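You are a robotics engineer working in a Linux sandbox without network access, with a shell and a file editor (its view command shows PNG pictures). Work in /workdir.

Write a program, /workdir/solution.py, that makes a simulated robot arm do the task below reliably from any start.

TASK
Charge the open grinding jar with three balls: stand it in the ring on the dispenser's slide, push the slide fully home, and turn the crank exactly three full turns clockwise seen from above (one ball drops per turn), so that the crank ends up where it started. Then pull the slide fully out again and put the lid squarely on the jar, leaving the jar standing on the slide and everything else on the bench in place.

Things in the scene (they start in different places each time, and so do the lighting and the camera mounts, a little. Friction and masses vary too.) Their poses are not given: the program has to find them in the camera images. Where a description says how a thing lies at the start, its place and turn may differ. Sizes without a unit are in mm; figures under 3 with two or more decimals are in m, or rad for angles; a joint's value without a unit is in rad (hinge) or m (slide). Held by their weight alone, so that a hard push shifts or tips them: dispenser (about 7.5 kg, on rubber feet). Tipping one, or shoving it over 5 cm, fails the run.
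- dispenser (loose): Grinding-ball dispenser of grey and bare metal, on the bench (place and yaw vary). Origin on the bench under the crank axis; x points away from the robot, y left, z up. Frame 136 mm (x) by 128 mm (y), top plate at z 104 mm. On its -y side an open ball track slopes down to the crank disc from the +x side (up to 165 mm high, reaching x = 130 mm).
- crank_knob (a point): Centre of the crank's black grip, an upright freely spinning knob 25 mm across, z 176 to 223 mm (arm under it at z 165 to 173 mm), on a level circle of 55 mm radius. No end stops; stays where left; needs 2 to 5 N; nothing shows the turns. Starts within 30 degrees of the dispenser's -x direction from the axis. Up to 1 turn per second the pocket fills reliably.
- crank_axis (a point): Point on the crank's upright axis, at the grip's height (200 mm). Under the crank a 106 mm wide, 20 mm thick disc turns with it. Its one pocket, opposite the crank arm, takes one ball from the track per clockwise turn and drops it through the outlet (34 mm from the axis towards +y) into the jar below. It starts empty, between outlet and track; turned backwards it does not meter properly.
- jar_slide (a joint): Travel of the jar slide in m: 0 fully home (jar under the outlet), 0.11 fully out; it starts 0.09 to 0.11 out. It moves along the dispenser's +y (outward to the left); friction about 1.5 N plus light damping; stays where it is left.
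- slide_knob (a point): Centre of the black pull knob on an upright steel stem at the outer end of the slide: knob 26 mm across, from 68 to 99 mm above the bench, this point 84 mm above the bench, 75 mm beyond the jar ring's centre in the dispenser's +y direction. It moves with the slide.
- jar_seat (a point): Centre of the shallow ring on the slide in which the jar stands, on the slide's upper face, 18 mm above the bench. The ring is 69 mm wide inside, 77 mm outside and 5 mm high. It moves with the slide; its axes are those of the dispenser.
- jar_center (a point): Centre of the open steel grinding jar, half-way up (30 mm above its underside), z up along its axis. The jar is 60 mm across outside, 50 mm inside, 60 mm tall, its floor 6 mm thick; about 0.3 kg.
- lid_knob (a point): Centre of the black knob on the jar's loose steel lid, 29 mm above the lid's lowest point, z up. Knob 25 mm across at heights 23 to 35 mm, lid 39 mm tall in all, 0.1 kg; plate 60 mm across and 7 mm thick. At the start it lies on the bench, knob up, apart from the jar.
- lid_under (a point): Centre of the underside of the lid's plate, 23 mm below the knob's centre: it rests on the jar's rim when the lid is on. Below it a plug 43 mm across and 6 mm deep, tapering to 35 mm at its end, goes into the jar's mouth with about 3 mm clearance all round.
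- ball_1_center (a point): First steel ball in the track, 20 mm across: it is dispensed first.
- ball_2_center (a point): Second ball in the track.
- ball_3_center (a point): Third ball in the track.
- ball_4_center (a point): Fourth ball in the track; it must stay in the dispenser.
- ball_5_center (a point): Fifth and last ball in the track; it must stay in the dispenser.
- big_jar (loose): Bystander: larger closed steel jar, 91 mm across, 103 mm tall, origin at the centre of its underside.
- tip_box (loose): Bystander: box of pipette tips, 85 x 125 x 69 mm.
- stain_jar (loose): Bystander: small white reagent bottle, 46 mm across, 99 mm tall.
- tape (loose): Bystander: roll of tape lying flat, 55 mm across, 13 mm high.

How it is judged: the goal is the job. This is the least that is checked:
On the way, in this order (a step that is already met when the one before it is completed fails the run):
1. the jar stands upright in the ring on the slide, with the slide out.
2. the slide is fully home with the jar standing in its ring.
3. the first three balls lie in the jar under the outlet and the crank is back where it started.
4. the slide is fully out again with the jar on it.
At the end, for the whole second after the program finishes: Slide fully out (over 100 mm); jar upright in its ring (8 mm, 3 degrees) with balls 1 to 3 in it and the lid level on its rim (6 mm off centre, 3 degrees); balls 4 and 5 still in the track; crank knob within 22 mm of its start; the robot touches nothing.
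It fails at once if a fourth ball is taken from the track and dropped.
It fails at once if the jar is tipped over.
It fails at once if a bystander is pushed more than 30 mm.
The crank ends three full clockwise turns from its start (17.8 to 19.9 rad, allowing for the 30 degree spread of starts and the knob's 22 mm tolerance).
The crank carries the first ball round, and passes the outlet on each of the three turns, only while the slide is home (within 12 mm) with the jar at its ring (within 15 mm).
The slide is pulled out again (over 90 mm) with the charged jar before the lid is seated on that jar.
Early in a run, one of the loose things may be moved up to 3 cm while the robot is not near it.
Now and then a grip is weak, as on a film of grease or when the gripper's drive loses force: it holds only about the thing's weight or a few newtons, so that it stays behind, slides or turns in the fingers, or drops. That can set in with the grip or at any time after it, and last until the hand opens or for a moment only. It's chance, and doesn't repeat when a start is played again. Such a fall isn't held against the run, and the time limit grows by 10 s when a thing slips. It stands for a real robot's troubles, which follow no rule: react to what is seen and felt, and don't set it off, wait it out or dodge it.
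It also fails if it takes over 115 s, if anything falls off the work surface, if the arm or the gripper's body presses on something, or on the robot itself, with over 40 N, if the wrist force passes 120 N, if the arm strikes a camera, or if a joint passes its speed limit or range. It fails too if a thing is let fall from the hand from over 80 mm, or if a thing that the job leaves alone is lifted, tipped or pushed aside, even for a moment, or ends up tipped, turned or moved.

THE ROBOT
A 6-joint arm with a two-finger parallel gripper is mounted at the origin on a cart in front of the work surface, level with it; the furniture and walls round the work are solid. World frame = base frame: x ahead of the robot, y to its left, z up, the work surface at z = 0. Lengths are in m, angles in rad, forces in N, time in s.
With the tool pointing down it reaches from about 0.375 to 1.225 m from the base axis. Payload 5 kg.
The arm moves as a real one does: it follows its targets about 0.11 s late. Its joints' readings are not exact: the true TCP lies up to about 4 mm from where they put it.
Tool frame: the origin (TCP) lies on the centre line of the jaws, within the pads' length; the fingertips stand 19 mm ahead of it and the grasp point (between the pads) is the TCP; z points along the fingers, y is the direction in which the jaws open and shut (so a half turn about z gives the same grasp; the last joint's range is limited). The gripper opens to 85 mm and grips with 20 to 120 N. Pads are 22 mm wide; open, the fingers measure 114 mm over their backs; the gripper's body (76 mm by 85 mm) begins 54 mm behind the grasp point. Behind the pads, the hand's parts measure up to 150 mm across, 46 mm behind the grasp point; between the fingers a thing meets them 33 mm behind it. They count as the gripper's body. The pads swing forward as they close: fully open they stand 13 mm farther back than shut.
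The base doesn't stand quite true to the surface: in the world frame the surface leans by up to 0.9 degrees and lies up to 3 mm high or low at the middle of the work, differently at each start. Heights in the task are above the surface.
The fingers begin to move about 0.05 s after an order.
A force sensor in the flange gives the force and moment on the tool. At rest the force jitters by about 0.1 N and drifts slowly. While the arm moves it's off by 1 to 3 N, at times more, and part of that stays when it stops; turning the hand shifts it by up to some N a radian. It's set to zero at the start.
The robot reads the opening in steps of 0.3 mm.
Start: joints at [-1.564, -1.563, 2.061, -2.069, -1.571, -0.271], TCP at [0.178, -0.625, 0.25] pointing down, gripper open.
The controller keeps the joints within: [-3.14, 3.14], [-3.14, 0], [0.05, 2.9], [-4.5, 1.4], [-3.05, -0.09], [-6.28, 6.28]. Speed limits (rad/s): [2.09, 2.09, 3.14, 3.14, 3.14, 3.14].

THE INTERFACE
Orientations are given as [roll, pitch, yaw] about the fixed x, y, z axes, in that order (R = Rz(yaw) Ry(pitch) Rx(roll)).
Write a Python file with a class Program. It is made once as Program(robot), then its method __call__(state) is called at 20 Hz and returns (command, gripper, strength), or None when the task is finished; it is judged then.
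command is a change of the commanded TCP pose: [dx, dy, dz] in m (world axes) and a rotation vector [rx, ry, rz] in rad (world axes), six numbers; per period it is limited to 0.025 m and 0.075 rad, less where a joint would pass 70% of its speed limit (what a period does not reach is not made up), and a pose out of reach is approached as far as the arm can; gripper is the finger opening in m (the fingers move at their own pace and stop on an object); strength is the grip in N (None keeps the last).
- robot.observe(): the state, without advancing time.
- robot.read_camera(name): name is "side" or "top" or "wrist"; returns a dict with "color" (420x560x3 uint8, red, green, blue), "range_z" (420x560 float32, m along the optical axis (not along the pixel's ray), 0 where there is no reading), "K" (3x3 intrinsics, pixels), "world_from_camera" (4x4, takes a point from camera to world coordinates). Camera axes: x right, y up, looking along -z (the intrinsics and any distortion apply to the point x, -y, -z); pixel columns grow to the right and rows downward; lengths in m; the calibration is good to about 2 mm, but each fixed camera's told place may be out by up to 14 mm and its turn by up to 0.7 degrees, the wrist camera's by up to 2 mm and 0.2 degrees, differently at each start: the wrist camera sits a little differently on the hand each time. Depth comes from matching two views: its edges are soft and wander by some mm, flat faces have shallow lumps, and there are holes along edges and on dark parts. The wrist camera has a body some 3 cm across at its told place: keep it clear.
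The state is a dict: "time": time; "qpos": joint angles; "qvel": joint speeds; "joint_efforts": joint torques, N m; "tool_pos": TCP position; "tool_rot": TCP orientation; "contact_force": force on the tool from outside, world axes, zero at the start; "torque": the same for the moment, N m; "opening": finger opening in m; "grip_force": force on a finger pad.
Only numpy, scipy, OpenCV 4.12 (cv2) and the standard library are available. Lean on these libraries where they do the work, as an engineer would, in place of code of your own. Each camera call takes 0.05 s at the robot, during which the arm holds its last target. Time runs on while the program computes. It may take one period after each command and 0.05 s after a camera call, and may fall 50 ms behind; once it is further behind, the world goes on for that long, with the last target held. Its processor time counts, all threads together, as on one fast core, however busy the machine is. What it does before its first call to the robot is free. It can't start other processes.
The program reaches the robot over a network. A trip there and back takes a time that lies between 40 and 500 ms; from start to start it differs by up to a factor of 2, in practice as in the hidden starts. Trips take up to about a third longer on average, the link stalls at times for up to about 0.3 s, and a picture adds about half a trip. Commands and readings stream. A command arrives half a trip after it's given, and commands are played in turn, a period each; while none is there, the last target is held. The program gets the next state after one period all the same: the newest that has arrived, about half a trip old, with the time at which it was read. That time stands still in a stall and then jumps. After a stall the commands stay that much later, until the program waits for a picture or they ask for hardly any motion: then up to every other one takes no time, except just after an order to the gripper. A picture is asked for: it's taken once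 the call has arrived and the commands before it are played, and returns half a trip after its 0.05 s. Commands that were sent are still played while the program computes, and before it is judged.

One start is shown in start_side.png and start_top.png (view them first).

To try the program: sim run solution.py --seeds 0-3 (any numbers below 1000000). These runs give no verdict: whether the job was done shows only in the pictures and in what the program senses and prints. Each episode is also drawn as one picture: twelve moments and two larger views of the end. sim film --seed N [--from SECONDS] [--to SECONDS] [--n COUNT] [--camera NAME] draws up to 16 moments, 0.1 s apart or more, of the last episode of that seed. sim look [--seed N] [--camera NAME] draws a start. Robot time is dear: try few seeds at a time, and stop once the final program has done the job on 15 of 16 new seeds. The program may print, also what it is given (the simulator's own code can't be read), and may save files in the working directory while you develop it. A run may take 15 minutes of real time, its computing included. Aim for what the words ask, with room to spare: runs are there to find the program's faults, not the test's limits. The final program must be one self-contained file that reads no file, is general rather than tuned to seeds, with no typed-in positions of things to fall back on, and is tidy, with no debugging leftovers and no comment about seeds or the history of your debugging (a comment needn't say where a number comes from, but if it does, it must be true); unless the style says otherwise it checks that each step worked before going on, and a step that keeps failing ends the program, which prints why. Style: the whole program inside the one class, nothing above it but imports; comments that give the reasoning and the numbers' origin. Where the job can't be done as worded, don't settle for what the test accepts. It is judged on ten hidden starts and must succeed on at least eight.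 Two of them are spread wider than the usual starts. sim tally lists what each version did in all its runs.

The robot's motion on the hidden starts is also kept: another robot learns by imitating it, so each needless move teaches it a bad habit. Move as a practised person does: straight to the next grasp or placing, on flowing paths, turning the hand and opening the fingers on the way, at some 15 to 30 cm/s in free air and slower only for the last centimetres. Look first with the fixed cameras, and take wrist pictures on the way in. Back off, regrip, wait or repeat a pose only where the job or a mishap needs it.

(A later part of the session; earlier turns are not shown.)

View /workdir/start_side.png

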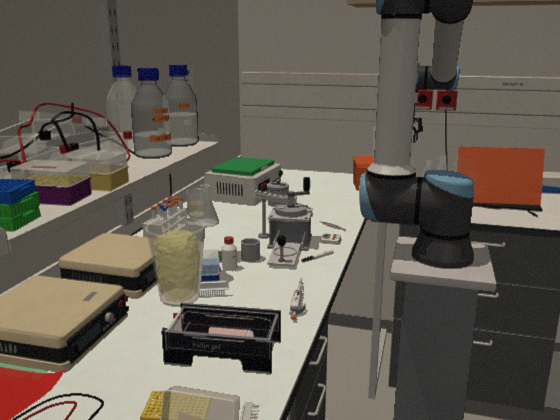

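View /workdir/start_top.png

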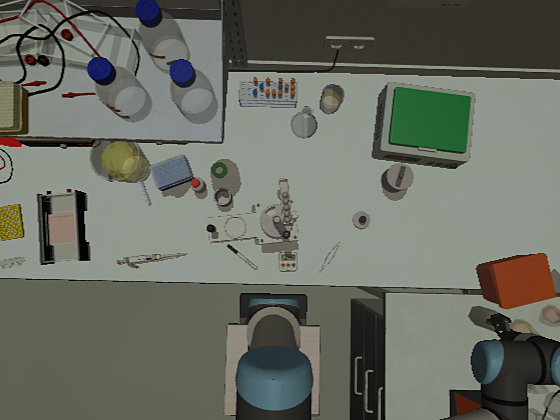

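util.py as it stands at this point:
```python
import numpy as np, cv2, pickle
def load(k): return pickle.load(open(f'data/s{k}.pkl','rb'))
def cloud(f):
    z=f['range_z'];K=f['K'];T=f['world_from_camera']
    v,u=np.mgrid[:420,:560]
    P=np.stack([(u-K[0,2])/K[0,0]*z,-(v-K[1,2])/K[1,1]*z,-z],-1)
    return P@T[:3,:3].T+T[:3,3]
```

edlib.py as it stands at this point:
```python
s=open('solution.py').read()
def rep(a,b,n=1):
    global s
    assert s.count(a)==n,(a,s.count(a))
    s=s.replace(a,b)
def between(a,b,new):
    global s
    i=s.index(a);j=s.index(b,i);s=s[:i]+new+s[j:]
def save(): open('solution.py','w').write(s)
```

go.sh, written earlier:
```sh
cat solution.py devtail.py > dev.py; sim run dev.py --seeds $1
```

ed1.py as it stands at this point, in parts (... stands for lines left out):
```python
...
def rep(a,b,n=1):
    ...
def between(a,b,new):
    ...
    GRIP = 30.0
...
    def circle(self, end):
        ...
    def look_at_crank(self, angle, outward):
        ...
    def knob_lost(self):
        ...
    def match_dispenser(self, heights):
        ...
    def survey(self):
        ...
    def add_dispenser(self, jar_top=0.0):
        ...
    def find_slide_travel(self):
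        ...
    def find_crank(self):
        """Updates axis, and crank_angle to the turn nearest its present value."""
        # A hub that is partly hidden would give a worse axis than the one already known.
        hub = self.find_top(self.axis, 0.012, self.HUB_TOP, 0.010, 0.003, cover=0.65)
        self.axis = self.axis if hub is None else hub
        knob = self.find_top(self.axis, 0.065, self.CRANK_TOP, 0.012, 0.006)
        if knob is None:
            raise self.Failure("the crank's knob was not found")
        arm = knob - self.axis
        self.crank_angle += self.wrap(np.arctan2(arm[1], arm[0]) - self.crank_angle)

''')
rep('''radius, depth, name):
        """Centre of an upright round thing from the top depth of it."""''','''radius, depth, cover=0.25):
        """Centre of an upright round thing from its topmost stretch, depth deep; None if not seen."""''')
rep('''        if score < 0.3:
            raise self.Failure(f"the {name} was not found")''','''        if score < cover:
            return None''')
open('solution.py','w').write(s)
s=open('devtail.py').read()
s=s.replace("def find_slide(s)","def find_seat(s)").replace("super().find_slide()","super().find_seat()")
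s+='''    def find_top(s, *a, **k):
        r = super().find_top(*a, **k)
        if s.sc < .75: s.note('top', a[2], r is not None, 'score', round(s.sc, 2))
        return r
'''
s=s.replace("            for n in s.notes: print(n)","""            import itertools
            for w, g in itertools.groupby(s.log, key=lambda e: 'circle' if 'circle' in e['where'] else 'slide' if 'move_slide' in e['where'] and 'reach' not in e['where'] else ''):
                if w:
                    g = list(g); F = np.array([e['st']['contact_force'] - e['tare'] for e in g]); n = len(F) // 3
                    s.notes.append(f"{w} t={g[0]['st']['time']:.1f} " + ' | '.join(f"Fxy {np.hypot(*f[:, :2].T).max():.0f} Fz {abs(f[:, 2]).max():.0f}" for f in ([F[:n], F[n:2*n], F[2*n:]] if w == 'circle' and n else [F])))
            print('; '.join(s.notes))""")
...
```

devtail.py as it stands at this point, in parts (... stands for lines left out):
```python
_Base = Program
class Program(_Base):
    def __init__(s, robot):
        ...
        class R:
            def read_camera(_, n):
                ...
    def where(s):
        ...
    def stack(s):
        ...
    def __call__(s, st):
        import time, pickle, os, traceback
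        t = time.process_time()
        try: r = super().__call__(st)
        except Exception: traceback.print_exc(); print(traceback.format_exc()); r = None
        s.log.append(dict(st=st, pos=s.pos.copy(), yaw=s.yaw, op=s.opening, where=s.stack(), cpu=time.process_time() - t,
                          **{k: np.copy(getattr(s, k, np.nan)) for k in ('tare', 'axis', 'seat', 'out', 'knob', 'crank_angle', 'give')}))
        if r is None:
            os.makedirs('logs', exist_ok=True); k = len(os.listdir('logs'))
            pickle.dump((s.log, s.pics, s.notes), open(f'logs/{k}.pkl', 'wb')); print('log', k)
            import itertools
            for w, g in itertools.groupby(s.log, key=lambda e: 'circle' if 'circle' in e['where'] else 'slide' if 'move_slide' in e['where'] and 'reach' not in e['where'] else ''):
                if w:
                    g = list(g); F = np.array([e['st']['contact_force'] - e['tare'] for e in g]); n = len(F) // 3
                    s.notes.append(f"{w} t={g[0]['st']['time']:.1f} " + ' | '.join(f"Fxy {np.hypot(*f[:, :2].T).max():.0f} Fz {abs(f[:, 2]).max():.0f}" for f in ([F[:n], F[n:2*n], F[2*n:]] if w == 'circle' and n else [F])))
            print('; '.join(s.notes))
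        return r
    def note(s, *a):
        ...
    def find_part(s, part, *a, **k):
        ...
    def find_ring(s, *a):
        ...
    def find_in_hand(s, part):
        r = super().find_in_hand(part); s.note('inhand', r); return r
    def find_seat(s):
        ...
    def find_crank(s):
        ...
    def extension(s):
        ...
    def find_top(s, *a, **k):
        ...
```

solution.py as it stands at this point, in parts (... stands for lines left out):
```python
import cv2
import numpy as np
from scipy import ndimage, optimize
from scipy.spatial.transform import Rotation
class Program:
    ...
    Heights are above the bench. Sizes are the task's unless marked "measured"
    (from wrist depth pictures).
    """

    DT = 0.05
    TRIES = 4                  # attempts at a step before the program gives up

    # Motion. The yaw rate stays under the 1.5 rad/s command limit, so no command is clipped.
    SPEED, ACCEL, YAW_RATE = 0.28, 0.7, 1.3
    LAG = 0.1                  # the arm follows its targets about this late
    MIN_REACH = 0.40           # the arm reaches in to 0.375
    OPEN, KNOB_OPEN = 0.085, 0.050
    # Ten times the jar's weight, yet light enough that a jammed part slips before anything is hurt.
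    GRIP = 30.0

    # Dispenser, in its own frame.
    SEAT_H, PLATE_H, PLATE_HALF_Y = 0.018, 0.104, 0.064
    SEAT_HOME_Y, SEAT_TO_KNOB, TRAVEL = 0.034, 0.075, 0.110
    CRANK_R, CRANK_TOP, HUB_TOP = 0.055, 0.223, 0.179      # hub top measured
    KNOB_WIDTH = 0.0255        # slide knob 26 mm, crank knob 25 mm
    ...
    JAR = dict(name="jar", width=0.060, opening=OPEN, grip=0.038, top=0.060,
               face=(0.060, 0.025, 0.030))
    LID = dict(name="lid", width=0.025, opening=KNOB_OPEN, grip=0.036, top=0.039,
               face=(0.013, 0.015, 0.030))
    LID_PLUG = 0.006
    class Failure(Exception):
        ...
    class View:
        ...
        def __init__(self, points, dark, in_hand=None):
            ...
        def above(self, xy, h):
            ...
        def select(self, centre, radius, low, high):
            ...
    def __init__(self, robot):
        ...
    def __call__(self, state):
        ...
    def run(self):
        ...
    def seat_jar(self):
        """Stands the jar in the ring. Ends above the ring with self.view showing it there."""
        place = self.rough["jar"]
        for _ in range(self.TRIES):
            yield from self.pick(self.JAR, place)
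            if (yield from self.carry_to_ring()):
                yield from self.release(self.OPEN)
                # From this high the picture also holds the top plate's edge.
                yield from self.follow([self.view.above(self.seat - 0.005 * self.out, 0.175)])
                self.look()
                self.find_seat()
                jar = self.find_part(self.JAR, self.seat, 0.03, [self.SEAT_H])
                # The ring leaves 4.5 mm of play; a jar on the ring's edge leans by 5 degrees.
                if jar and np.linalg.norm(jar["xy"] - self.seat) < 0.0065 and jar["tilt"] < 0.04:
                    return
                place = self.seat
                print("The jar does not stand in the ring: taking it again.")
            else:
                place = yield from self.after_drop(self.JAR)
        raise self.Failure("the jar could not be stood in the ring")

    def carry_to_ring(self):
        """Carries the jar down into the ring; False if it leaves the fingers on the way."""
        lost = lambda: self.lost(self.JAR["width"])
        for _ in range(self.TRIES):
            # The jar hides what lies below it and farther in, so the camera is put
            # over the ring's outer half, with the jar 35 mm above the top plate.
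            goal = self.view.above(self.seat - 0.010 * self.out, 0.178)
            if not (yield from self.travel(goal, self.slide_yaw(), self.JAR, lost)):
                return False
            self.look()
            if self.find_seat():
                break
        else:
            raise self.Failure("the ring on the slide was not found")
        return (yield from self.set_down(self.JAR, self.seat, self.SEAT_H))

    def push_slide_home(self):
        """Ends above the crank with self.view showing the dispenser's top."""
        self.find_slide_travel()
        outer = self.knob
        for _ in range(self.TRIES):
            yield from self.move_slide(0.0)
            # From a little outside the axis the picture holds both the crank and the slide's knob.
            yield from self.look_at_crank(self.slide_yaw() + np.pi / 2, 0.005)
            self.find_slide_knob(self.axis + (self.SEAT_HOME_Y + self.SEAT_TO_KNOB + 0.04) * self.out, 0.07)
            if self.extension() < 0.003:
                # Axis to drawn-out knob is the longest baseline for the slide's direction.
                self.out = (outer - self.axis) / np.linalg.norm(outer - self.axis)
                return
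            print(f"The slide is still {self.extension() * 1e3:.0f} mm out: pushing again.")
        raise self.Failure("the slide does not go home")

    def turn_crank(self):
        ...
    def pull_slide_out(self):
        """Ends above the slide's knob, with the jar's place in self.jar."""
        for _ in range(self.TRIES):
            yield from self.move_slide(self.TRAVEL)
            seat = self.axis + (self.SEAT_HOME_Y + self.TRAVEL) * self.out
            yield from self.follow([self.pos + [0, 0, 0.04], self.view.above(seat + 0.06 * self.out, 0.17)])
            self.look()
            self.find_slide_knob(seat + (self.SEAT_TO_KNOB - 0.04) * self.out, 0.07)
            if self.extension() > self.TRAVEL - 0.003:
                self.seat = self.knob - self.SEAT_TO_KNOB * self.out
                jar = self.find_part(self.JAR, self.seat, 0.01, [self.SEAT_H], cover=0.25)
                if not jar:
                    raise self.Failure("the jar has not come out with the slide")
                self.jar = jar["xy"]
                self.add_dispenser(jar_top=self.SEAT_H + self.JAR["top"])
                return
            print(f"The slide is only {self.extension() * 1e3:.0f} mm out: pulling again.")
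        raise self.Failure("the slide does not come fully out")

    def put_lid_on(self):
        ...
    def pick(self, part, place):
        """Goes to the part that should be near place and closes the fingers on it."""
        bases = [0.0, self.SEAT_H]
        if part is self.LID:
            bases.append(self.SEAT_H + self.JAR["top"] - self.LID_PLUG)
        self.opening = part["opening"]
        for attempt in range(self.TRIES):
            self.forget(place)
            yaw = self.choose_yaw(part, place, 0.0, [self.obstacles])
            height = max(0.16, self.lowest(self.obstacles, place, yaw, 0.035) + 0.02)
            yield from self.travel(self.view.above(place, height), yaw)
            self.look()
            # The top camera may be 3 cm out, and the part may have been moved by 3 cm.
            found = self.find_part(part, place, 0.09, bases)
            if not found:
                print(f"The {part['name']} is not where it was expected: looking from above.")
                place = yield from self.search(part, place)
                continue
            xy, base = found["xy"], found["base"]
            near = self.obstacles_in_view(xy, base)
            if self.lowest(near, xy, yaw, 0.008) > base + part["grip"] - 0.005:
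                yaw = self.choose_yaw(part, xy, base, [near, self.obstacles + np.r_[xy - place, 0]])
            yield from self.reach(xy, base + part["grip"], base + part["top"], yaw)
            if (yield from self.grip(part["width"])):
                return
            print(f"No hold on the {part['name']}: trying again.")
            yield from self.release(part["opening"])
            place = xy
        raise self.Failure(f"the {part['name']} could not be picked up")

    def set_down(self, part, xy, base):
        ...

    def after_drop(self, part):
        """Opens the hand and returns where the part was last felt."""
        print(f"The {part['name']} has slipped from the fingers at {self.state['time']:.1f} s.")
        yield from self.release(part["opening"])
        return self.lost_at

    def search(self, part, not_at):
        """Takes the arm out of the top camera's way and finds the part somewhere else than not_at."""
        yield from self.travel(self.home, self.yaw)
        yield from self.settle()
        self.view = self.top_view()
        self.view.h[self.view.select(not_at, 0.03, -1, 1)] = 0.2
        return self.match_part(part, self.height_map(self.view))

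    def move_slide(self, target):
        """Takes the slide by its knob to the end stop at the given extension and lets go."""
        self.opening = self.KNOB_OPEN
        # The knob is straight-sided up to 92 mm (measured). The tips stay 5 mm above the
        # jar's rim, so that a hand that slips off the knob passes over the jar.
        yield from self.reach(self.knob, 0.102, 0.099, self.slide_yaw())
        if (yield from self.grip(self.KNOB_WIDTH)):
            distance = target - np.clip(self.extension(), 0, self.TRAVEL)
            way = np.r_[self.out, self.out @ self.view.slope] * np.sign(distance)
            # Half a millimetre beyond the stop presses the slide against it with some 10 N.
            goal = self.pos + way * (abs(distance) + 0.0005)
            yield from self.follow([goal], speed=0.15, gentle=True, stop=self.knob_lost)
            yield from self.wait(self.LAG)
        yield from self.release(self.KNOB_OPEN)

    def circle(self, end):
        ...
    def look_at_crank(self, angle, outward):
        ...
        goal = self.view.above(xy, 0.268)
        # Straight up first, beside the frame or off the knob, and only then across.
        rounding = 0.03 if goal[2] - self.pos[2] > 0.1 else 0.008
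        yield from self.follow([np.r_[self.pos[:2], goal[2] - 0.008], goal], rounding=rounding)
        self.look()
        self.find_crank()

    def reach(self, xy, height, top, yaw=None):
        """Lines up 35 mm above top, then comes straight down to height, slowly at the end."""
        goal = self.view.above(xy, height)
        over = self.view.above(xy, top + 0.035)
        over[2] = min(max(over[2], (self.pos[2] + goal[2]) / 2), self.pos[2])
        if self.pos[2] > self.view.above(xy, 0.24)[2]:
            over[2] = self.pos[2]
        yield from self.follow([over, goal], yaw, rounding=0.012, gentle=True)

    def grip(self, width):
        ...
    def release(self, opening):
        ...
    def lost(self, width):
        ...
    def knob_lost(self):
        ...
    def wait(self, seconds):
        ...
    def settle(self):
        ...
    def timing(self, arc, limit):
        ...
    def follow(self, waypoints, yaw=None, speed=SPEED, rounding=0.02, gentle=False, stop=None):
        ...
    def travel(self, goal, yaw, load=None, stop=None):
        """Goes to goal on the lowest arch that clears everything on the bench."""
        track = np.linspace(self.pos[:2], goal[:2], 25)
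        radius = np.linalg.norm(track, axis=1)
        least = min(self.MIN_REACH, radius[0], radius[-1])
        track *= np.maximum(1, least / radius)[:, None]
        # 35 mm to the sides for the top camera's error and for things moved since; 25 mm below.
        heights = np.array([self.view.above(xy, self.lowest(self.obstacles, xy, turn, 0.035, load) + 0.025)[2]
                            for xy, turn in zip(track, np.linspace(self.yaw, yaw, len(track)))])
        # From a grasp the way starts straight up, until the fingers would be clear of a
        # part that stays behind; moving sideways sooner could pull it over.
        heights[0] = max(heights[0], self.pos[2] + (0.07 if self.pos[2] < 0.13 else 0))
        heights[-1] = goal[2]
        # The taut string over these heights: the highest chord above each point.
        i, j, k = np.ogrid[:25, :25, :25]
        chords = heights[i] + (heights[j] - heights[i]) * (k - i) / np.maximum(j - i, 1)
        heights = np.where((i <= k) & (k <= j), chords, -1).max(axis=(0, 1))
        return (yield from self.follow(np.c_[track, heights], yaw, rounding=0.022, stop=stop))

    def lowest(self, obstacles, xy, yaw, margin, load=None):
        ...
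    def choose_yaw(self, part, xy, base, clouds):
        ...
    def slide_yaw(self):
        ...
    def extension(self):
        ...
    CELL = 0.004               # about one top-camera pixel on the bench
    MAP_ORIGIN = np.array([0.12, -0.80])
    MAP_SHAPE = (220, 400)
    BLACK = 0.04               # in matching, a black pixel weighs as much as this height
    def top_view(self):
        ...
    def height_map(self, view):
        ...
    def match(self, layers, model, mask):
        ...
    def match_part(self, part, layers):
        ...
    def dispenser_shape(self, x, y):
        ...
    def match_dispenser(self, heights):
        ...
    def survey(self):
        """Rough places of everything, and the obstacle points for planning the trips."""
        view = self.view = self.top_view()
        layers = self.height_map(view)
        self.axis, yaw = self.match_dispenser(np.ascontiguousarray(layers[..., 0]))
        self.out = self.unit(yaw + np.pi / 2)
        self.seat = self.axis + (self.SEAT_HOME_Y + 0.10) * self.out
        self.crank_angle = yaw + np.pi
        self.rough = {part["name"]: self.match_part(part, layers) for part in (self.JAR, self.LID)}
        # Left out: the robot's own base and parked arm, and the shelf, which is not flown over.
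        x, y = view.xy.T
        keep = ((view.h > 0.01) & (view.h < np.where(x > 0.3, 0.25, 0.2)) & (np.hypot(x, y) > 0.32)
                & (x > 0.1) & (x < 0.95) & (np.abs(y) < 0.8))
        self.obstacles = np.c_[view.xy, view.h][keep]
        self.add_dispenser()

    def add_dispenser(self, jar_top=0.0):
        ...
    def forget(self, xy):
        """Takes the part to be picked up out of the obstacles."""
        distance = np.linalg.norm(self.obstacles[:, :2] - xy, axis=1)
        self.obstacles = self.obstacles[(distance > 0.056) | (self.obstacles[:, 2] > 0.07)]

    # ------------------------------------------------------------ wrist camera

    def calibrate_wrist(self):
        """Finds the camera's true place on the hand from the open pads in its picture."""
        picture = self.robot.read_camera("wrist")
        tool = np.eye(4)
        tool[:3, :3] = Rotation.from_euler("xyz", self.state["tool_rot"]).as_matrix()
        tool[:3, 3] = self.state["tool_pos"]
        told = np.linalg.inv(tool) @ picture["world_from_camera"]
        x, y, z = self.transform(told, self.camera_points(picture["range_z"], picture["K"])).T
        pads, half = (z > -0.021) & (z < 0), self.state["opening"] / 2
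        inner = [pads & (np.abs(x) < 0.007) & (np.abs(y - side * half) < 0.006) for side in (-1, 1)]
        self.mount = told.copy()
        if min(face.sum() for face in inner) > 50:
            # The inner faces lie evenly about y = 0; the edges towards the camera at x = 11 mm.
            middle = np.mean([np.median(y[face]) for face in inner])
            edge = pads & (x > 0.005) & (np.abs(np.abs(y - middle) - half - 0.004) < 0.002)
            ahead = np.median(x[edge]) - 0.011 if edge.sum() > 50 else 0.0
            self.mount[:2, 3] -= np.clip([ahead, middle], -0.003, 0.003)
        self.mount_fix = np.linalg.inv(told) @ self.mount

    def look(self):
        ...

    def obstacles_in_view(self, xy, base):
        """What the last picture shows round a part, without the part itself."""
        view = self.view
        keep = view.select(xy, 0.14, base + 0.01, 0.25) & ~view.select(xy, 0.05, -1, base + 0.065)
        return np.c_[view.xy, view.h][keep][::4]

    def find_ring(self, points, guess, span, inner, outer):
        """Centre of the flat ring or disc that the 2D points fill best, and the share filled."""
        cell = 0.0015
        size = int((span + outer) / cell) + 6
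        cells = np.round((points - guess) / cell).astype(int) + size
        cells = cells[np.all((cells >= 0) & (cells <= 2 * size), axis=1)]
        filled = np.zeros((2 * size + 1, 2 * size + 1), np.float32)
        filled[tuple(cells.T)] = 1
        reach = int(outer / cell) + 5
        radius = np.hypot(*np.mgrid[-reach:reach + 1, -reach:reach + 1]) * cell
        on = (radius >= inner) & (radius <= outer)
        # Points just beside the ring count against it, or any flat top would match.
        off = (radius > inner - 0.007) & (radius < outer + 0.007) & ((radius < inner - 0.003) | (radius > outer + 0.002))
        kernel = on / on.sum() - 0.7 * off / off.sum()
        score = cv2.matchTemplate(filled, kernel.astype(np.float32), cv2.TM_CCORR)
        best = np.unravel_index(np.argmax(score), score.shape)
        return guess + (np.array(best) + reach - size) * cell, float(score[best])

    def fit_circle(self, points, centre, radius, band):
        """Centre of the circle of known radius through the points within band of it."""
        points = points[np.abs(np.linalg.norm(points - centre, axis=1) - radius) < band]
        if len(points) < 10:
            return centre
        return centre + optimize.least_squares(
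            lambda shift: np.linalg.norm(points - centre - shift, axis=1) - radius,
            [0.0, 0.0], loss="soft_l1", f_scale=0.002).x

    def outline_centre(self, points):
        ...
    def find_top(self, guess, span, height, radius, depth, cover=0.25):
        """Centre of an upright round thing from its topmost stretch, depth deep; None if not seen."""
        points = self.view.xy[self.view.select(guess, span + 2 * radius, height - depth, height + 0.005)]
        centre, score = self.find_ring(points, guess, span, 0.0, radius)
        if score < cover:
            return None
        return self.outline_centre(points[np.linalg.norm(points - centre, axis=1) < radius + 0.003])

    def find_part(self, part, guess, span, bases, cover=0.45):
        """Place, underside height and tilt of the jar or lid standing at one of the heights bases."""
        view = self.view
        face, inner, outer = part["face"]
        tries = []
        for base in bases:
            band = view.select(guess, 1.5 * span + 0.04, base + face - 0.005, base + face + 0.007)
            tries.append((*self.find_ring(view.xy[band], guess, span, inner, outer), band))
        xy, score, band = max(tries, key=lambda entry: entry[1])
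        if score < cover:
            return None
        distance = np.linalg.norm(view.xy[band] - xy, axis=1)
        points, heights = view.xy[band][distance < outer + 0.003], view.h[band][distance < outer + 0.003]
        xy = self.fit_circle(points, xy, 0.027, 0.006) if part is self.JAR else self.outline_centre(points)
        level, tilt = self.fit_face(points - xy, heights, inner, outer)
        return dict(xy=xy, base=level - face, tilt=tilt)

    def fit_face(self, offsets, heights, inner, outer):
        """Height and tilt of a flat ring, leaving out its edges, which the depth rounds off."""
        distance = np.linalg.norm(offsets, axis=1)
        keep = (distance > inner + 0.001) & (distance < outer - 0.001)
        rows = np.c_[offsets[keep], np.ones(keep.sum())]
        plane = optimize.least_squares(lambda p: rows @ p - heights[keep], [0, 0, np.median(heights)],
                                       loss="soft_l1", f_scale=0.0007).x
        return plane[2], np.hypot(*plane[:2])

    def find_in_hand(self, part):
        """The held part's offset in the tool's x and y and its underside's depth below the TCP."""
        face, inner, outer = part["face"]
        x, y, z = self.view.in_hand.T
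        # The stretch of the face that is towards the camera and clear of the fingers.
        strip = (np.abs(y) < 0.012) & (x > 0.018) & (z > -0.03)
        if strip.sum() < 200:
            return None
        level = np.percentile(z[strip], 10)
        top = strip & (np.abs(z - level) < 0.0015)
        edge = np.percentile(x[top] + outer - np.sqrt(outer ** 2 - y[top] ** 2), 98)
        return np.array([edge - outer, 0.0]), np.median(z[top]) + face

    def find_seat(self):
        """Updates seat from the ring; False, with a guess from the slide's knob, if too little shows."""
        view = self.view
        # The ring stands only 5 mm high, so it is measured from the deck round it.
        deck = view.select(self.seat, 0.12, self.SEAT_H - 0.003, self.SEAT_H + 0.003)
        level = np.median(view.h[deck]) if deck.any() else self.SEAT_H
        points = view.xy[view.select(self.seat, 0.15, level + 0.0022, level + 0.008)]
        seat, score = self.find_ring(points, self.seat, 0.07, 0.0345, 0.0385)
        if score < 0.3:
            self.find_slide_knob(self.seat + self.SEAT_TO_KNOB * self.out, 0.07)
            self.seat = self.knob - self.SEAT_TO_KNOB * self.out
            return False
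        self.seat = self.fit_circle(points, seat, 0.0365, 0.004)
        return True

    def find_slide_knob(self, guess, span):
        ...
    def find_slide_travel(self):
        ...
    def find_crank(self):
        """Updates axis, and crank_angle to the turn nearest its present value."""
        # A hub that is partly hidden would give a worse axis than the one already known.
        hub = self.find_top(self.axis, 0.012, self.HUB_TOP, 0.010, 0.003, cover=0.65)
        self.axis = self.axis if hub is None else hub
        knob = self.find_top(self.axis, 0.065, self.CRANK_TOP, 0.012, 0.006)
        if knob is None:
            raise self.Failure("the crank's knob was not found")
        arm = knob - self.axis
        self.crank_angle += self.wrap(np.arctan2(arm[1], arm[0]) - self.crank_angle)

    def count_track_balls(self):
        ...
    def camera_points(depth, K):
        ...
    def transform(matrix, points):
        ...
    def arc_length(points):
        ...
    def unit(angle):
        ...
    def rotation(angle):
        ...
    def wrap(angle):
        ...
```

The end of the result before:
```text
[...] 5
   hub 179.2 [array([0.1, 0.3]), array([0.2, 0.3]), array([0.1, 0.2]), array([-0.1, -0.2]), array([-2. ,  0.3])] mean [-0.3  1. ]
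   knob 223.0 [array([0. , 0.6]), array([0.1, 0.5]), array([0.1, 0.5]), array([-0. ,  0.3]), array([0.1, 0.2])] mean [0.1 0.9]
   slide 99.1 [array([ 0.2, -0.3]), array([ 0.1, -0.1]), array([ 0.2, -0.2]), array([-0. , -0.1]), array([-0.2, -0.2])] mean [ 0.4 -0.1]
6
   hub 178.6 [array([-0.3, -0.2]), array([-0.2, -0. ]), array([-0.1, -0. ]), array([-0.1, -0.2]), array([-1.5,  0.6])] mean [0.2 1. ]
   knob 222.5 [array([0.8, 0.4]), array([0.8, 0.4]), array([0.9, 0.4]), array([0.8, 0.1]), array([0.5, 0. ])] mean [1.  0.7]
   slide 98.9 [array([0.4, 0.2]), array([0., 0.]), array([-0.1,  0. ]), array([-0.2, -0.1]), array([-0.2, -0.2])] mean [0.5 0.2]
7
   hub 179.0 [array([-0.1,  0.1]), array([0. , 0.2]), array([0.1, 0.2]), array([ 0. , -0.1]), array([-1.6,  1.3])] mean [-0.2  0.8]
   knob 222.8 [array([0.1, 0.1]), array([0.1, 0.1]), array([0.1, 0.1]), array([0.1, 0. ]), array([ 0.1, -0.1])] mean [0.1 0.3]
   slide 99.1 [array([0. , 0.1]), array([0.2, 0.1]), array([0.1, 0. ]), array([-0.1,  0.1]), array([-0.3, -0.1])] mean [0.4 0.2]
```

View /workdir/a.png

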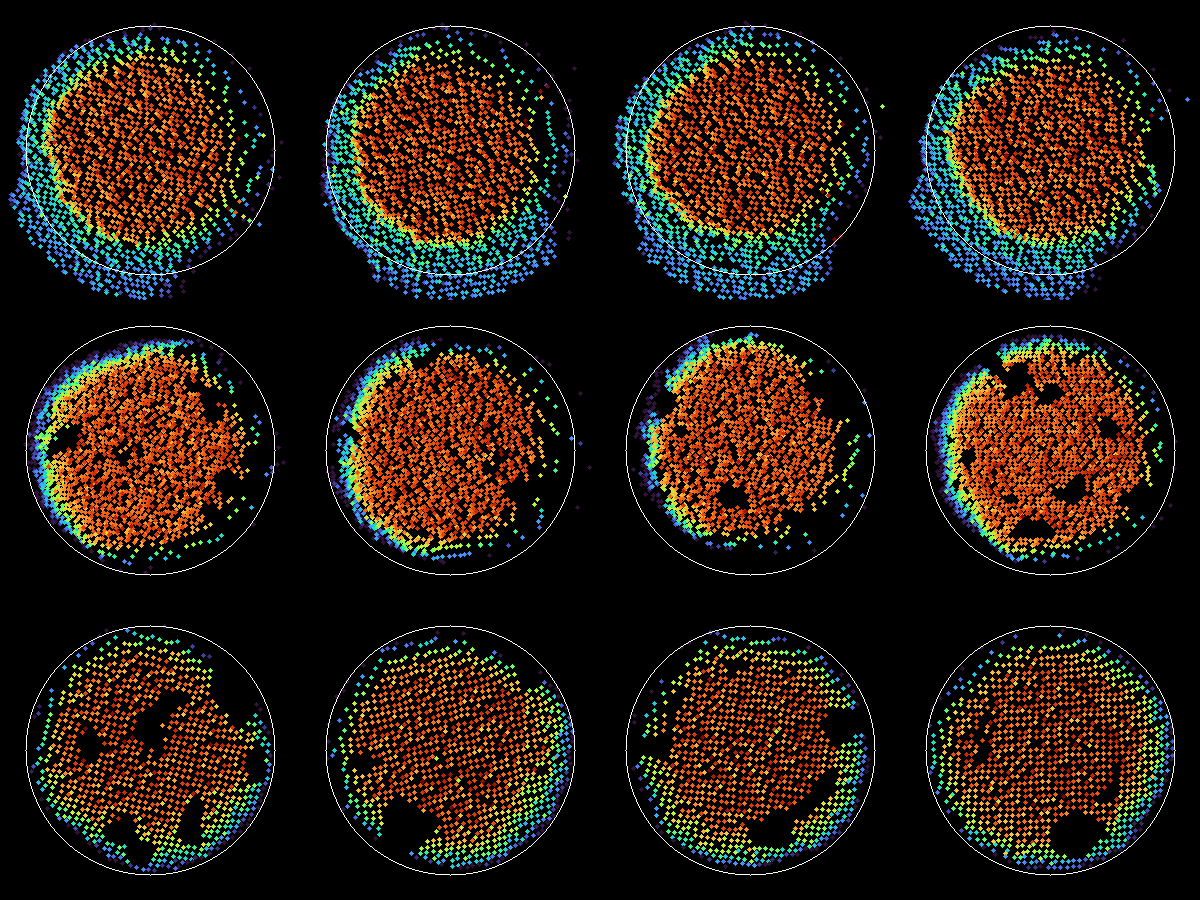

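```bash
cd /workdir; export OPENBLAS_NUM_THREADS=1; cat > t6.py <<'E'
from util import *
from solution import Program
np.set_printoptions(precision=1,suppress=True,linewidth=200)
class R:
    def read_camera(s,n): return s.f
for k in (0,4,5,6,7):
  log,pics,notes=pickle.load(open(f'logs/{k}.pkl','rb'))
  r=R();p=Program(r);p.state=log[0]['st'];W=[(i,w,f) for n,i,w,f in pics if n=='wrist']
  r.f=W[0][2];p.calibrate_wrist()
  for j in (4,5):
    i,w,r.f=W[j];p.look();v=p.view
    ax=log[i]['axis'];a=float(log[i]['crank_angle']);kn=p.find_top(ax,.065,.223,.012,.006)
    out=[]
    for R_ in (.0118,.0122):
        m=v.select(kn,.016,.19,.215);out.append((p.fit_circle(v.xy[m],kn,R_,.003)-kn)*1e3)
    m2=v.select(ax,.056,.120,.130)
    arm=v.select(ax,.045,.171,.176)&~v.select(ax,.016,0,1)
    o=(v.xy[arm]-ax)@p.rotation(a);sel=(o[:,0]>.016)&(o[:,0]<.04)
    print(k,j,m.sum(),out,'R',np.linalg.norm(kn-ax).round(4),'arm side',np.percentile(o[sel,1],[1,99])*1e3)
E
python3 t6.py
```

```text
0 4 748 [array([ 0.1, -0.4]), array([ 0. , -0.9])] R 0.055 arm side [-9.4  9. ]
0 5 987 [array([-0. , -0.1]), array([-0. , -0.5])] R 0.0548 arm side [-9.5  9.1]
4 4 774 [array([-0.2, -0. ]), array([-0.4, -0.4])] R 0.0554 arm side [-9.9  8.8]
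4 5 615 [array([ 0.1, -0.1]), array([-0.1, -0.5])] R 0.0552 arm side [-9.2  9.5]
5 4 875 [array([0.2, 0. ]), array([ 0.1, -0.5])] R 0.0549 arm side [-10.2   8.8]
5 5 764 [array([ 0.2, -0.2]), array([ 0.1, -0.6])] R 0.0551 arm side [-9.7  9.1]
6 4 866 [array([ 0.1, -0.3]), array([-0. , -0.8])] R 0.0545 arm side [-9.9  8.8]
6 5 762 [array([ 0.1, -0.3]), array([-0.1, -0.7])] R 0.0548 arm side [-9.6  8.7]
7 4 563 [array([ 0.1, -0.4]), array([-0.1, -0.8])] R 0.055 arm side [-9.9  9. ]
7 5 479 [array([-0.2, -0.5]), array([-0.4, -0.9])] R 0.055 arm side [-9.4  9. ]
```

```bash
cd /workdir; cat > ed4.py <<'E'
from edlib import *
rep('''        arm = knob - self.axis
''','''        # Soft depth edges eat into the top's far side; the near wall gives a truer centre.
        knob = self.fit_circle(view.xy[view.select(knob, 0.016, 0.19, 0.215)], knob, 0.0125, 0.003)
        arm = knob - self.axis
''')
rep('''        # A hub that is partly hidden''','''        view = self.view
        # A hub that is partly hidden''')
rep("if len(points) < 10:","if len(points) < 100:")
rep('''        radius = np.linalg.norm(track, axis=1)
        least = min(self.MIN_REACH, radius[0], radius[-1])
        track *= np.maximum(1, least / radius)[:, None]
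''','''        # A line that passes too near the robot's base is bowed outwards.
        least = min(self.MIN_REACH, *np.linalg.norm(track[[0, -1]], axis=1)) - 0.002
        bow = np.outer(np.sin(np.linspace(0, np.pi, 25)), track[12] / np.linalg.norm(track[12]))
        for _ in range(40):
            if np.linalg.norm(track, axis=1).min() > least:
                break
            track += 0.004 * bow
''')
rep('''            yield from self.follow([self.pos + [0, 0, 0.04], self.view.above(seat + 0.06 * self.out, 0.17)])
''','''            yield from self.follow([self.pos + [0, 0, 0.065]])
''')
rep("MIN_REACH = 0.40 ","MIN_REACH = 0.39 ")
save()
s=open('devtail.py').read()
s=s.replace("            print('; '.join(s.notes))","""            weak = [round(e['st']['time'], 1) for a, e in zip(s.log[:-14], s.log[14:]) if a['op'] == 0 and e['op'] == 0 and e['st']['grip_force'] < 20]
            print('WEAK', weak[:3], weak[-1:]) if weak else 0
            print('; '.join(s.notes))""")
open('devtail.py','w').write(s)
E
python3 ed4.py; sh go.sh 19-26
```

```text
seed 19: ran (42.7 s, 0.36 s of it while the program computed)
  peaks (forces smoothed over 0.04 s; joint_speed as a share of its limit): {'wrist_N': 18.87, 'joint_speed': 0.38}
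  printed:
    Done at 40.8 s: three balls dispensed, slide out, lid on.
    log 10
    5.0 jar off [-17.2 -14.2] base -0.7 tilt 0.003 score 0.92; 8.8 slide True [-15.9 -18.1] 102.0 score 0.6; 8.8 inhand (array([-0.0023,  0.    ]), 0.03900037685006949); 11.4 slide True [-0.6 -0.5] 102.0 score 0.46; 11.4 jar off [-0.3  1.7] base 17.4 tilt 0.004 score 0.93; 13.4 ext 93.7; 16.1 crank [0.8 0.2] 3.142 score 0.9; 16.1 ext -0.2; 25.5 crank [-0.2  1. ] -15.674 score 0.86; 28.3 ext -1.2; 30.4 ext 108.2; 30.4 jar off [-0.5  2. ] base 17.0 tilt 0.005 score 0.93; 33.5 lid off [-43.6 -13. ] base -0.0 tilt 0.003 score 0.94; 38.7 jar off [ 1.2 -0.3] base 17.6 tilt 0.009 score 0.66; 38.7 inhand (array([-0.0009,  0.    ]), 0.03650971965189527); 40.8 lid off [-0.5 -0.2] base 71.8 tilt 0.000 score 0.91; slide t=12.8 Fxy 6 Fz 11; circle t=18.2 Fxy 9 Fz 17 | Fxy 9 Fz 7 | Fxy 5 Fz 5; slide t=27.8 Fxy 8 Fz 10
seed 20: ran (38.98 s, 0.38 s of it while the program computed)
  peaks (forces smoothed over 0.04 s; joint_speed as a share of its limit): {'wrist_N': 17.86, 'joint_speed': 0.32}
  printed:
    Done at 37.2 s: three balls dispensed, slide out, lid on.
    log 8
    2.1 jar off [ 5.2 23.9] base -0.4 tilt 0.005 score 0.96; 6.7 slide True [ 8.5 27.6] 93.0 score 0.97; 6.7 inhand (array([-0.0011,  0.    ]), 0.03815120773360595); 9.3 slide True [-0.3 -0.5] 93.0 score 0.48; 9.3 jar off [-0.7  2.6] base 17.9 tilt 0.003 score 0.93; 11.2 ext 99.3; 14.0 crank [-0.1 -0.8] 3.551 score 0.93; 14.0 ext 1.1; 23.1 crank [0.3 1.6] -15.268 score 0.91; 25.9 ext -0.5; 28.0 ext 109.3; 28.0 jar off [-0.6  2.7] base 17.4 tilt 0.003 score 0.89; 30.3 lid off [-0.7 15.5] base -0.1 tilt 0.001 score 0.98; 34.9 jar off [ 1.1 -0.9] base 18.1 tilt 0.011 score 0.57; 34.9 inhand (array([0.0004, 0.    ]), 0.03621918628652353); 37.2 lid off [-0.5  0.4] base 72.2 tilt 0.001 score 0.93; slide t=10.8 Fxy 9 Fz 13; circle t=15.8 Fxy 11 Fz 15 | Fxy 7 Fz 7 | Fxy 6 Fz 3; slide t=25.3 Fxy 5 Fz 7
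seed 21: ran (40.95 s, 0.44 s of it while the program computed)
  peaks (forces smoothed over 0.04 s; joint_speed as a share of its limit): {'wrist_N': 13.21, 'joint_speed': 0.35}
  printed:
    Done at 39.2 s: three balls dispensed, slide out, lid on.
    log 11
    4.6 jar off [-15.1  -7.4] base -0.5 tilt 0.003 score 0.95; 8.1 slide True [-16.   -7.3] 78.0 score 0.55; 8.1 inhand (array([-0.0008,  0.    ]), 0.04209495363837046); 10.6 slide True [-0.2 -0.4] 78.0 score 0.48; 10.6 jar off [0.2 1.2] base 17.8 tilt 0.006 score 0.96; 12.5 ext 98.6; 15.3 crank [0.3 0.5] 3.103 score 0.89; 15.3 ext -0.5; 24.3 crank [ 0.4 -0.1] -15.744 score 0.92; 27.0 ext -0.4; 29.1 ext 109.0; 29.1 jar off [0.6 2. ] base 17.2 tilt 0.006 score 0.88; 32.1 lid off [ 14.2 -12.8] base -0.1 tilt 0.001 score 0.95; 37.1 jar off [ 0.6 -0.8] base 17.9 tilt 0.004 score 0.64; 37.1 inhand (array([-0.0008,  0.    ]), 0.03615367516102373); 39.2 lid off [-0.1  0.4] base 72.1 tilt 0.002 score 0.92; slide t=12.1 Fxy 8 Fz 12; circle t=17.0 Fxy 7 Fz 11 | Fxy 5 Fz 5 | Fxy 4 Fz 4; slide t=26.5 Fxy 12 Fz 14
seed 22: ran (38.62 s, 0.23 s of it while the program computed)
  peaks (forces smoothed over 0.04 s; joint_speed as a share of its limit): {'wrist_N': 21.34, 'joint_speed': 0.54}
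  printed:
    Done at 36.7 s: three balls dispensed, slide out, lid on.
    log 9
    2.4 jar off [ 8.9 11.8] base -0.3 tilt 0.002 score 0.95; 7.0 slide True [ 4.4 14.6] 87.0 score 0.79; 7.0 inhand (array([-0.001,  0.   ]), 0.03859483575495631); 9.8 slide True [-0.3 -0.3] 87.0 score 0.46; 9.8 jar off [-0.1  1.7] base 17.9 tilt 0.006 score 0.96; 11.8 ext 97.7; 14.7 crank [0.7 0.5] 3.306 score 0.88; 14.7 ext 0.2; 23.8 crank [-0.2  0.2] -15.526 score 0.88; 26.7 ext 0.0; 28.9 ext 109.0; 28.9 jar off [-0.1  2.6] base 17.2 tilt 0.003 score 0.9; 30.5 lid off [-0.3  4.9] base -0.0 tilt 0.004 score 0.97; 34.6 jar off [ 0.6 -0.8] base 18.0 tilt 0.009 score 0.58; 34.6 inhand (array([0.0002, 0.    ]), 0.036535741875976815); 36.7 lid off [-0.2  0.3] base 72.2 tilt 0.001 score 0.93; slide t=11.3 Fxy 10 Fz 16; circle t=16.6 Fxy 10 Fz 12 | Fxy 14 Fz 12 | Fxy 7 Fz 5; slide t=26.2 Fxy 5 Fz 9
seed 23: ran (42.9 s, 0.38 s of it while the program computed)
  peaks (forces smoothed over 0.04 s; joint_speed as a share of its limit): {'wrist_N': 14.29, 'joint_speed': 0.35}
  printed:
    Done at 40.8 s: three balls dispensed, slide out, lid on.
    log 12
    5.2 jar off [-9.5 10.7] base -0.5 tilt 0.004 score 0.93; 9.4 slide True [-4.  16.4] 87.0 score 0.73; 9.4 inhand (array([-0.0018,  0.    ]), 0.03848878119858909); 12.1 slide True [-0.2 -0.4] 87.0 score 0.47; 12.1 jar off [-0.7  2.4] base 17.7 tilt 0.005 score 0.94; 14.2 ext 98.7; 17.0 crank [0.5 0.1] 2.875 score 0.86; 17.0 ext 0.1; 26.2 crank [0.2 0.2] -15.96 score 0.88; 29.0 ext -0.0; 31.2 ext 109.3; 31.2 jar off [-0.6  2.7] base 17.3 tilt 0.005 score 0.92; 33.9 lid off [-10.4   3.1] base -0.0 tilt 0.000 score 0.96; 38.6 jar off [ 1.  -0.7] base 17.8 tilt 0.007 score 0.66; 38.6 inhand (array([-0.0006,  0.    ]), 0.03652644321132273); 40.8 lid off [-0.3  0.3] base 72.0 tilt 0.001 score 0.92; slide t=13.6 Fxy 7 Fz 11; circle t=18.9 Fxy 7 Fz 14 | Fxy 5 Fz 5 | Fxy 5 Fz 4; slide t=28.5 Fxy 9 Fz 12
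seed 24: ran (40.27 s, 0.3 s of it while the program computed)
  peaks (forces smoothed over 0.04 s; joint_speed as a share of its limit): {'wrist_N': 18.46, 'joint_speed': 0.41}
  printed:
    Done at 38.5 s: three balls dispensed, slide out, lid on.
    log 14
    4.6 jar off [ 30.9 -15.6] base -0.4 tilt 0.003 score 0.93; 7.8 slide True [ 4.7 -5. ] 84.0 score 0.59; 7.8 inhand (array([-0.001,  0.   ]), 0.03791726218440722); 10.3 slide True [-0. -0.] 84.0 score 0.49; 10.3 jar off [-1.  2.] base 17.8 tilt 0.004 score 0.97; 12.1 ext 104.9; 15.0 crank [0.5 0.5] 2.719 score 0.9; 15.0 ext -0.4; 24.0 crank [ 0.4 -0.1] -16.104 score 0.87; 26.7 ext -0.4; 28.9 ext 108.6; 28.9 jar off [-1.1  2.4] base 17.1 tilt 0.005 score 0.84; 31.8 lid off [  8.4 -10.4] base -0.0 tilt 0.002 score 0.95; 36.5 jar off [ 0.8 -0.7] base 17.9 tilt 0.006 score 0.65; 36.5 inhand (array([-0.,  0.]), 0.03557794233426269); 38.5 lid off [-0.8 -0.2] base 72.1 tilt 0.002 score 0.91; slide t=11.7 Fxy 5 Fz 9; circle t=16.6 Fxy 9 Fz 18 | Fxy 7 Fz 7 | Fxy 12 Fz 5; slide t=26.3 Fxy 10 Fz 9
seed 25: ran (36.86 s, 0.43 s of it while the program computed)
  peaks (forces smoothed over 0.04 s; joint_speed as a share of its limit): {'wrist_N': 20.95, 'joint_speed': 0.33}
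  printed:
    Done at 35.1 s: three balls dispensed, slide out, lid on.
    log 13
    2.3 jar off [ 8.4 12.4] base -0.4 tilt 0.003 score 0.96; 7.0 slide True [ 1.3 16.4] 87.0 score 0.84; 7.0 inhand (array([-0.001,  0.   ]), 0.03888228860568142); 9.7 slide True [-0.3 -0.6] 87.0 score 0.48; 9.7 jar off [-0.3  1.7] base 17.8 tilt 0.003 score 0.92; 11.7 ext 105.9; 14.5 crank [ 0.7 -0.2] 2.671 score 0.88; 14.5 ext 0.3; 23.5 crank [0.2 0.7] -16.16 score 0.89; 26.0 ext -0.4; 28.1 ext 109.0; 28.1 jar off [-0.4  1.7] base 17.4 tilt 0.002 score 0.92; 29.8 lid off [-3.3 26. ] base -0.0 tilt 0.005 score 0.98; 33.2 jar off [ 0.7 -0.3] base 18.0 tilt 0.008 score 0.6; 33.2 inhand (array([-0.0007,  0.    ]), 0.03659076401085744); 35.1 lid off [-0.6  0.4] base 72.2 tilt 0.003 score 0.92; slide t=11.3 Fxy 6 Fz 10; circle t=16.1 Fxy 12 Fz 18 | Fxy 5 Fz 9 | Fxy 4 Fz 5; slide t=25.6 Fxy 17 Fz 10
seed 26: ran (36.87 s, 0.29 s of it while the program computed)
  peaks (forces smoothed over 0.04 s; joint_speed as a share of its limit): {'wrist_N': 18.92, 'joint_speed': 0.26}
  printed:
    Done at 35.1 s: three balls dispensed, slide out, lid on.
    log 15
    2.6 jar off [-7.  1.] base -0.6 tilt 0.006 score 0.93; 7.1 slide True [7.1 1.8] 87.0 score 0.7; 7.1 inhand (array([-0.0011,  0.    ]), 0.038855939278900985); 9.6 slide True [-0.1 -0.1] 87.0 score 0.49; 9.6 jar off [-0.7  1.3] base 17.6 tilt 0.006 score 0.94; 11.4 ext 103.3; 14.3 crank [ 0.8 -0.9] 2.89 score 0.87; 14.3 ext 1.0; 23.3 crank [0.5 0.9] -15.932 score 0.91; 26.0 ext 0.2; 28.1 ext 109.5; 28.1 jar off [-1.   2.1] base 17.1 tilt 0.007 score 0.92; 29.6 lid off [10.9 -5. ] base -0.1 tilt 0.004 score 0.95; 33.1 jar off [ 0.8 -1. ] base 17.8 tilt 0.007 score 0.58; 33.1 inhand (array([-0.0005,  0.    ]), 0.036654210039891735); 35.1 lid off [-0.6  0.2] base 71.9 tilt 0.002 score 0.92; slide t=11.0 Fxy 6 Fz 7; circle t=16.0 Fxy 11 Fz 17 | Fxy 9 Fz 9 | Fxy 5 Fz 5; slide t=25.4 Fxy 7 Fz 4
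seed 19 drawn, picture: /workdir/pics/film_29_19.png
seed 20 drawn, picture: /workdir/pics/film_29_20.png
seed 21 drawn, picture: /workdir/pics/film_29_21.png
seed 22 drawn, picture: /workdir/pics/film_29_22.png
seed 23 drawn, picture: /workdir/pics/film_29_23.png
seed 24 drawn, picture: /workdir/pics/film_29_24.png
seed 25 drawn, picture: /workdir/pics/film_29_25.png
seed 26 drawn, picture: /workdir/pics/film_29_26.png
8 run
```

```bash
cd /workdir; cat > ed5.py <<'E'
from edlib import *
rep("SPEED, ACCEL, YAW_RATE = 0.28, 0.7, 1.3","SPEED, ACCEL, YAW_RATE = 0.28, 0.7, 1.2")
rep("    # Motion. The yaw rate stays under the 1.5 rad/s command limit, so no command is clipped.\n",
"    # Motion. At these rates no joint reaches 70 % of its speed limit, so no command is\n    # clipped and the program's own sum of them stays the commanded pose.\n")
rep("if self.extension() < 0.003:","if self.extension() < 0.004:")
rep("self.TRAVEL - 0.003","self.TRAVEL - 0.005")
rep("# Half a millimetre beyond the stop presses the slide against it with some 10 N.","# Going 0.8 mm beyond the stop presses the slide against it with some 10 N.")
rep("abs(distance) + 0.0005","abs(distance) + 0.0008")
between("    def pick(","    def search",'''    def pick(self, part, place, disturbed):
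        """Goes to the part that should be near place and closes the fingers on it.

        A part that has been disturbed may have come to rest on the dispenser, at any height.
        """
        bases = np.arange(0, 0.13, 0.006) if disturbed else [0.0]
        self.opening = part["opening"]
        for _ in range(self.TRIES):
            self.forget(place)
            yaw = self.choose_yaw(part, place, 0.0, [self.obstacles])
            height = max(0.2 if disturbed else 0.16, self.lowest(self.obstacles, place, yaw, self.doubt) + 0.02)
            yield from self.travel(self.view.above(place, height), yaw)
            self.look()
            # The top camera may be 3 cm out, and the part may have been moved by 3 cm.
            found = self.find_part(part, place, 0.12 if disturbed else 0.08, bases)
            if not found:
                print(f"The {part['name']} is not where it was expected: looking from above.")
                place = yield from self.search(part, place)
                continue
            xy, base = found["xy"], found["base"]
            # Neighbours may have been moved too, so the hand's room is checked in this picture.
            near = self.obstacles_in_view(xy, base)
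            if self.lowest(near, xy, yaw, 0.008) > base + part["grip"] - 0.005:
                yaw = self.choose_yaw(part, xy, base, [near, self.obstacles])
            yield from self.reach(xy, base + part["grip"], base + part["top"], yaw)
            if (yield from self.grip(part["width"])):
                return
            print(f"No hold on the {part['name']}: trying again.")
            yield from self.release(part["opening"])
            place = xy
        raise self.Failure(f"the {part['name']} could not be picked up")

    def set_down(self, part, xy, base):
        """Lowers the held part until its underside is at height base; False if it slips out."""
        ahead, hang = self.find_in_hand(part)
        return (yield from self.reach(xy - ahead * self.out, base + hang, base + hang, self.slide_yaw(),
                                      stop=lambda: self.lost(part["width"])))

    def after_drop(self, part):
        """Takes the shut fingers clear of the part and returns where it was last felt."""
        print(f"The {part['name']} has slipped from the fingers at {self.state['time']:.1f} s.")
        if self.pos[2] < 0.14:
            yield from self.follow([np.r_[self.pos[:2], 0.15]])
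        return self.lost_at

''')
rep('''        for _ in range(self.TRIES):
            yield from self.pick(self.JAR, place)''','''        for attempt in range(self.TRIES):
            yield from self.pick(self.JAR, place, attempt > 0)''')
rep('''        for _ in range(self.TRIES):
            yield from self.pick(self.LID, place)''','''        for attempt in range(self.TRIES):
            yield from self.pick(self.LID, place, attempt > 0)''')
between("    def reach(","    def grip(",'''    def reach(self, xy, height, top, yaw=None, stop=None):
        """Lines up at least 35 mm above top, then comes straight down to height, slowly at the end."""
        goal = self.view.above(xy, height)
        over = self.view.above(xy, top + 0.035)
        over[2] = min(max(over[2], (self.pos[2] + goal[2]) / 2), self.pos[2])
        # From above the crank, or with the hand still to be turned, there is no room to slant down.
        if self.pos[2] > 0.24 or (yaw is not None and abs(yaw - self.yaw) > 0.15):
            over[2] = self.pos[2]
        return (yield from self.follow([over, goal], yaw, rounding=0.012, gentle=True, stop=stop))

''')
rep('''        # 35 mm to the sides for the top camera's error and for things moved since; 25 mm below.
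        heights = np.array([self.view.above(xy, self.lowest(self.obstacles, xy, turn, 0.035, load) + 0.025)[2]
''','''        heights = np.array([self.view.above(xy, self.lowest(self.obstacles, xy, turn, self.doubt, load) + 0.025)[2]
''')
rep('''        self.obstacles = np.c_[view.xy, view.h][keep]
''','''        self.obstacles = np.c_[view.xy, view.h][keep]
        # Room kept to the sides: 2 cm for this camera's error and 3 cm for a thing moved since.
        self.doubt = 0.05
''')
rep('''                self.add_dispenser(jar_top=self.SEAT_H + self.JAR["top"])
''','''                # The tallest thing on the lid's way is now known from close by.
                self.add_dispenser(jar_top=self.SEAT_H + self.JAR["top"])
                self.doubt = 0.035
''')
between("    def find_ring","    def fit_circle",'''    def ring_scores(self, points, guess, span, inner, outer):
        """For a grid of centres round guess, the share of a flat ring or disc that the 2D points fill."""
        reach = int(outer / self.FINE) + 5
        size = int(span / self.FINE) + reach
        cells = np.round((points - guess) / self.FINE).astype(int) + size
        cells = cells[np.all((cells >= 0) & (cells <= 2 * size), axis=1)]
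        filled = np.zeros((2 * size + 1, 2 * size + 1), np.float32)
        filled[tuple(cells.T)] = 1
        radius = np.hypot(*np.mgrid[-reach:reach + 1, -reach:reach + 1]) * self.FINE
        on = (radius >= inner) & (radius <= outer)
        # Points just beside the ring count against it, or any flat top would match.
        off = (np.abs(radius - inner + 0.005) < 0.002) | (np.abs(radius - outer - 0.0045) < 0.0025)
        kernel = on / on.sum() - 0.7 * off / off.sum()
        return cv2.matchTemplate(filled, kernel.astype(np.float32), cv2.TM_CCORR)

    def peak(self, scores, guess):
        """The best centre in a grid from ring_scores, and its score."""
        best = np.unravel_index(np.argmax(scores), scores.shape)
        return guess + (np.array(best) - len(scores) // 2) * self.FINE, float(scores[best])

''')
rep("    def calibrate_wrist","    FINE = 0.0015              # grid for wrist pictures, whose pixels cover up to 1 mm\n\n    def calibrate_wrist")
rep("self.find_ring(points, guess, span, 0.0, radius)","self.peak(self.ring_scores(points, guess, span, 0.0, radius), guess)")
rep("self.find_ring(points, self.seat, 0.07, 0.0345, 0.0385)","self.peak(self.ring_scores(points, self.seat, 0.07, 0.0345, 0.0385), self.seat)")
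rep("self.view.select(guess, span + 2 * radius, height","self.view.select(guess, 1.5 * span + radius + 0.007, height")
between("    def find_part","    def fit_face",'''    def find_part(self, part, guess, span, bases, cover=0.45):
        """Place, underside height and tilt of the jar or lid standing at one of the heights bases."""
        near = self.view.select(guess, 1.5 * span + 0.04, 0.005, 0.2)
        points, heights = self.view.xy[near], self.view.h[near]
        face, inner, outer = part["face"]
        tries = []
        for base in bases:
            band = np.abs(heights - base - face - 0.001) < 0.006
            scores = self.ring_scores(points[band], guess, span, inner, outer)
            if part is self.LID:
                # Only the knob tells the lid's plate from the roll of tape, which is as high and wide.
                knob = points[np.abs(heights - base - part["top"]) < 0.007]
                scores *= self.ring_scores(knob, guess, span, 0.0, 0.012) > 0.15
            tries.append((*self.peak(scores, guess), band))
        xy, score, band = max(tries, key=lambda entry: entry[1])
        if score < cover:
            return None
        band &= np.linalg.norm(points - xy, axis=1) < outer + 0.003
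        points, heights = points[band], heights[band]
        xy = self.fit_circle(points, xy, 0.027, 0.006) if part is self.JAR else self.outline_centre(points)
        level, tilt = self.fit_face(points - xy, heights, inner, outer)
        return dict(xy=xy, base=level - face, tilt=tilt)

''')
between("    def find_in_hand","    def find_seat",'''    def find_in_hand(self, part):
        """How far the held part sits towards the camera, and its underside's depth below the TCP.

        Either may have changed by a slip; along the jaws the fingers keep it centred.
        """
        face, _, outer = part["face"]
        x, y, z = self.view.in_hand.T
        # The stretch of the face that is towards the camera and clear of the fingers and the knob.
        strip = (np.abs(y) < 0.012) & (x > 0.018) & (z > -0.03)
        if strip.sum() < 200:
            return 0.0, part["grip"]
        top = strip & (np.abs(z - np.percentile(z[strip], 10)) < 0.0015)
        # The soft depth edge takes about 0.6 mm off the outline (measured).
        ahead = np.percentile(x[top] - np.sqrt(outer ** 2 - y[top] ** 2), 98) + 0.0006
        return ahead, np.median(z[top]) + face

''')
save()
s=open('devtail.py').read()
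between_=s[s.index("    def find_ring"):s.index("    def find_in_hand")]
s=s.replace(between_,'''    def peak(s, *a):
        import sys
        r = super().peak(*a); k = id(sys._getframe(1)), sys._getframe(1).f_code.co_name, id(s.view), a[0].shape
        s.sc = max(r[1], s.sc if getattr(s, 'sck', None) == k else -1); s.sck = k; return r
''')
s=s.replace("s.note('inhand', r)","s.note('inhand', (np.array(r) * 1e3).round(1))")
s=s.replace("        s.log.append(dict","        r = s.inject(r)\n        s.log.append(dict")
s+='''    FAULTS = []
    def inject(s, r):
        # each fault: (stack text, periods after entering it, periods, opening)
        if r is None or not s.FAULTS: return r
        if not hasattr(s, 'fq'): s.fq, s.fn = list(s.FAULTS), 0
        if not s.fq: return r
        key, after, dur, op = s.fq[0]
        if s.fn > after or key in s.stack(): s.fn += 1
        if s.fn > after:
            if s.fn == after + 1: s.note('FAULT', key, s.pos)
            if s.fn >= after + dur: s.fq.pop(0); s.fn = 0
            if s.opening == 0: return r[0], op, r[2]
        return r
'''
open('devtail.py','w').write(s)
E
python3 ed5.py
cat > gof.sh <<'E'
(cat solution.py devtail.py; echo "    FAULTS = $2") > devf.py; sim run devf.py --seeds $1
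E
sh gof.sh 13-13 "[('carry_to_ring/travel',0,7,.063),('push_slide_home/move_slide/follow',6,4,.032),('circle',55,5,.032),('pull_slide_out/move_slide/follow',8,4,.032),('put_lid_on/travel',14,4,.034)]"
```

```text
seed 13: ran (19.97 s, 0.29 s of it while the program computed)
  peaks (forces smoothed over 0.04 s; joint_speed as a share of its limit): {'wrist_N': 11.85, 'joint_speed': 0.36}
  printed:
    The jar has slipped from the fingers at 6.9 s.
    Stopped at 18.2 s: the slide's knob was not found
    log 16
    WEAK [6.4, 6.5, 6.5] [16.4]
    4.3 jar off [-17.8  -7.4] base -0.5 tilt 0.002 score 0.95; 6.2 FAULT carry_to_ring/travel [0.4027 0.1924 0.0398]; 7.6 jar off [-7.7  5. ] base -0.5 tilt 0.004 score 0.93; 11.3 slide True [-13.1  -3.5] 93.0 score 0.62; 11.3 inhand [-1.1 38.4]; 13.8 slide True [-0.  -0.2] 93.0 score 0.48; 13.8 jar off [-0.9  1.2] base 17.8 tilt 0.001 score 0.93; 15.8 ext 96.2; 16.1 FAULT push_slide_home/move_slide/follow [0.5801 0.1315 0.1019]; 18.2 crank [ 0.1 -0.2] 2.878 score 0.91; 18.2 top 0.099 False score 0.0; slide t=15.3 Fxy 10 Fz 10
seed 13 drawn, picture: /workdir/pics/film_30_13.png
1 run
```

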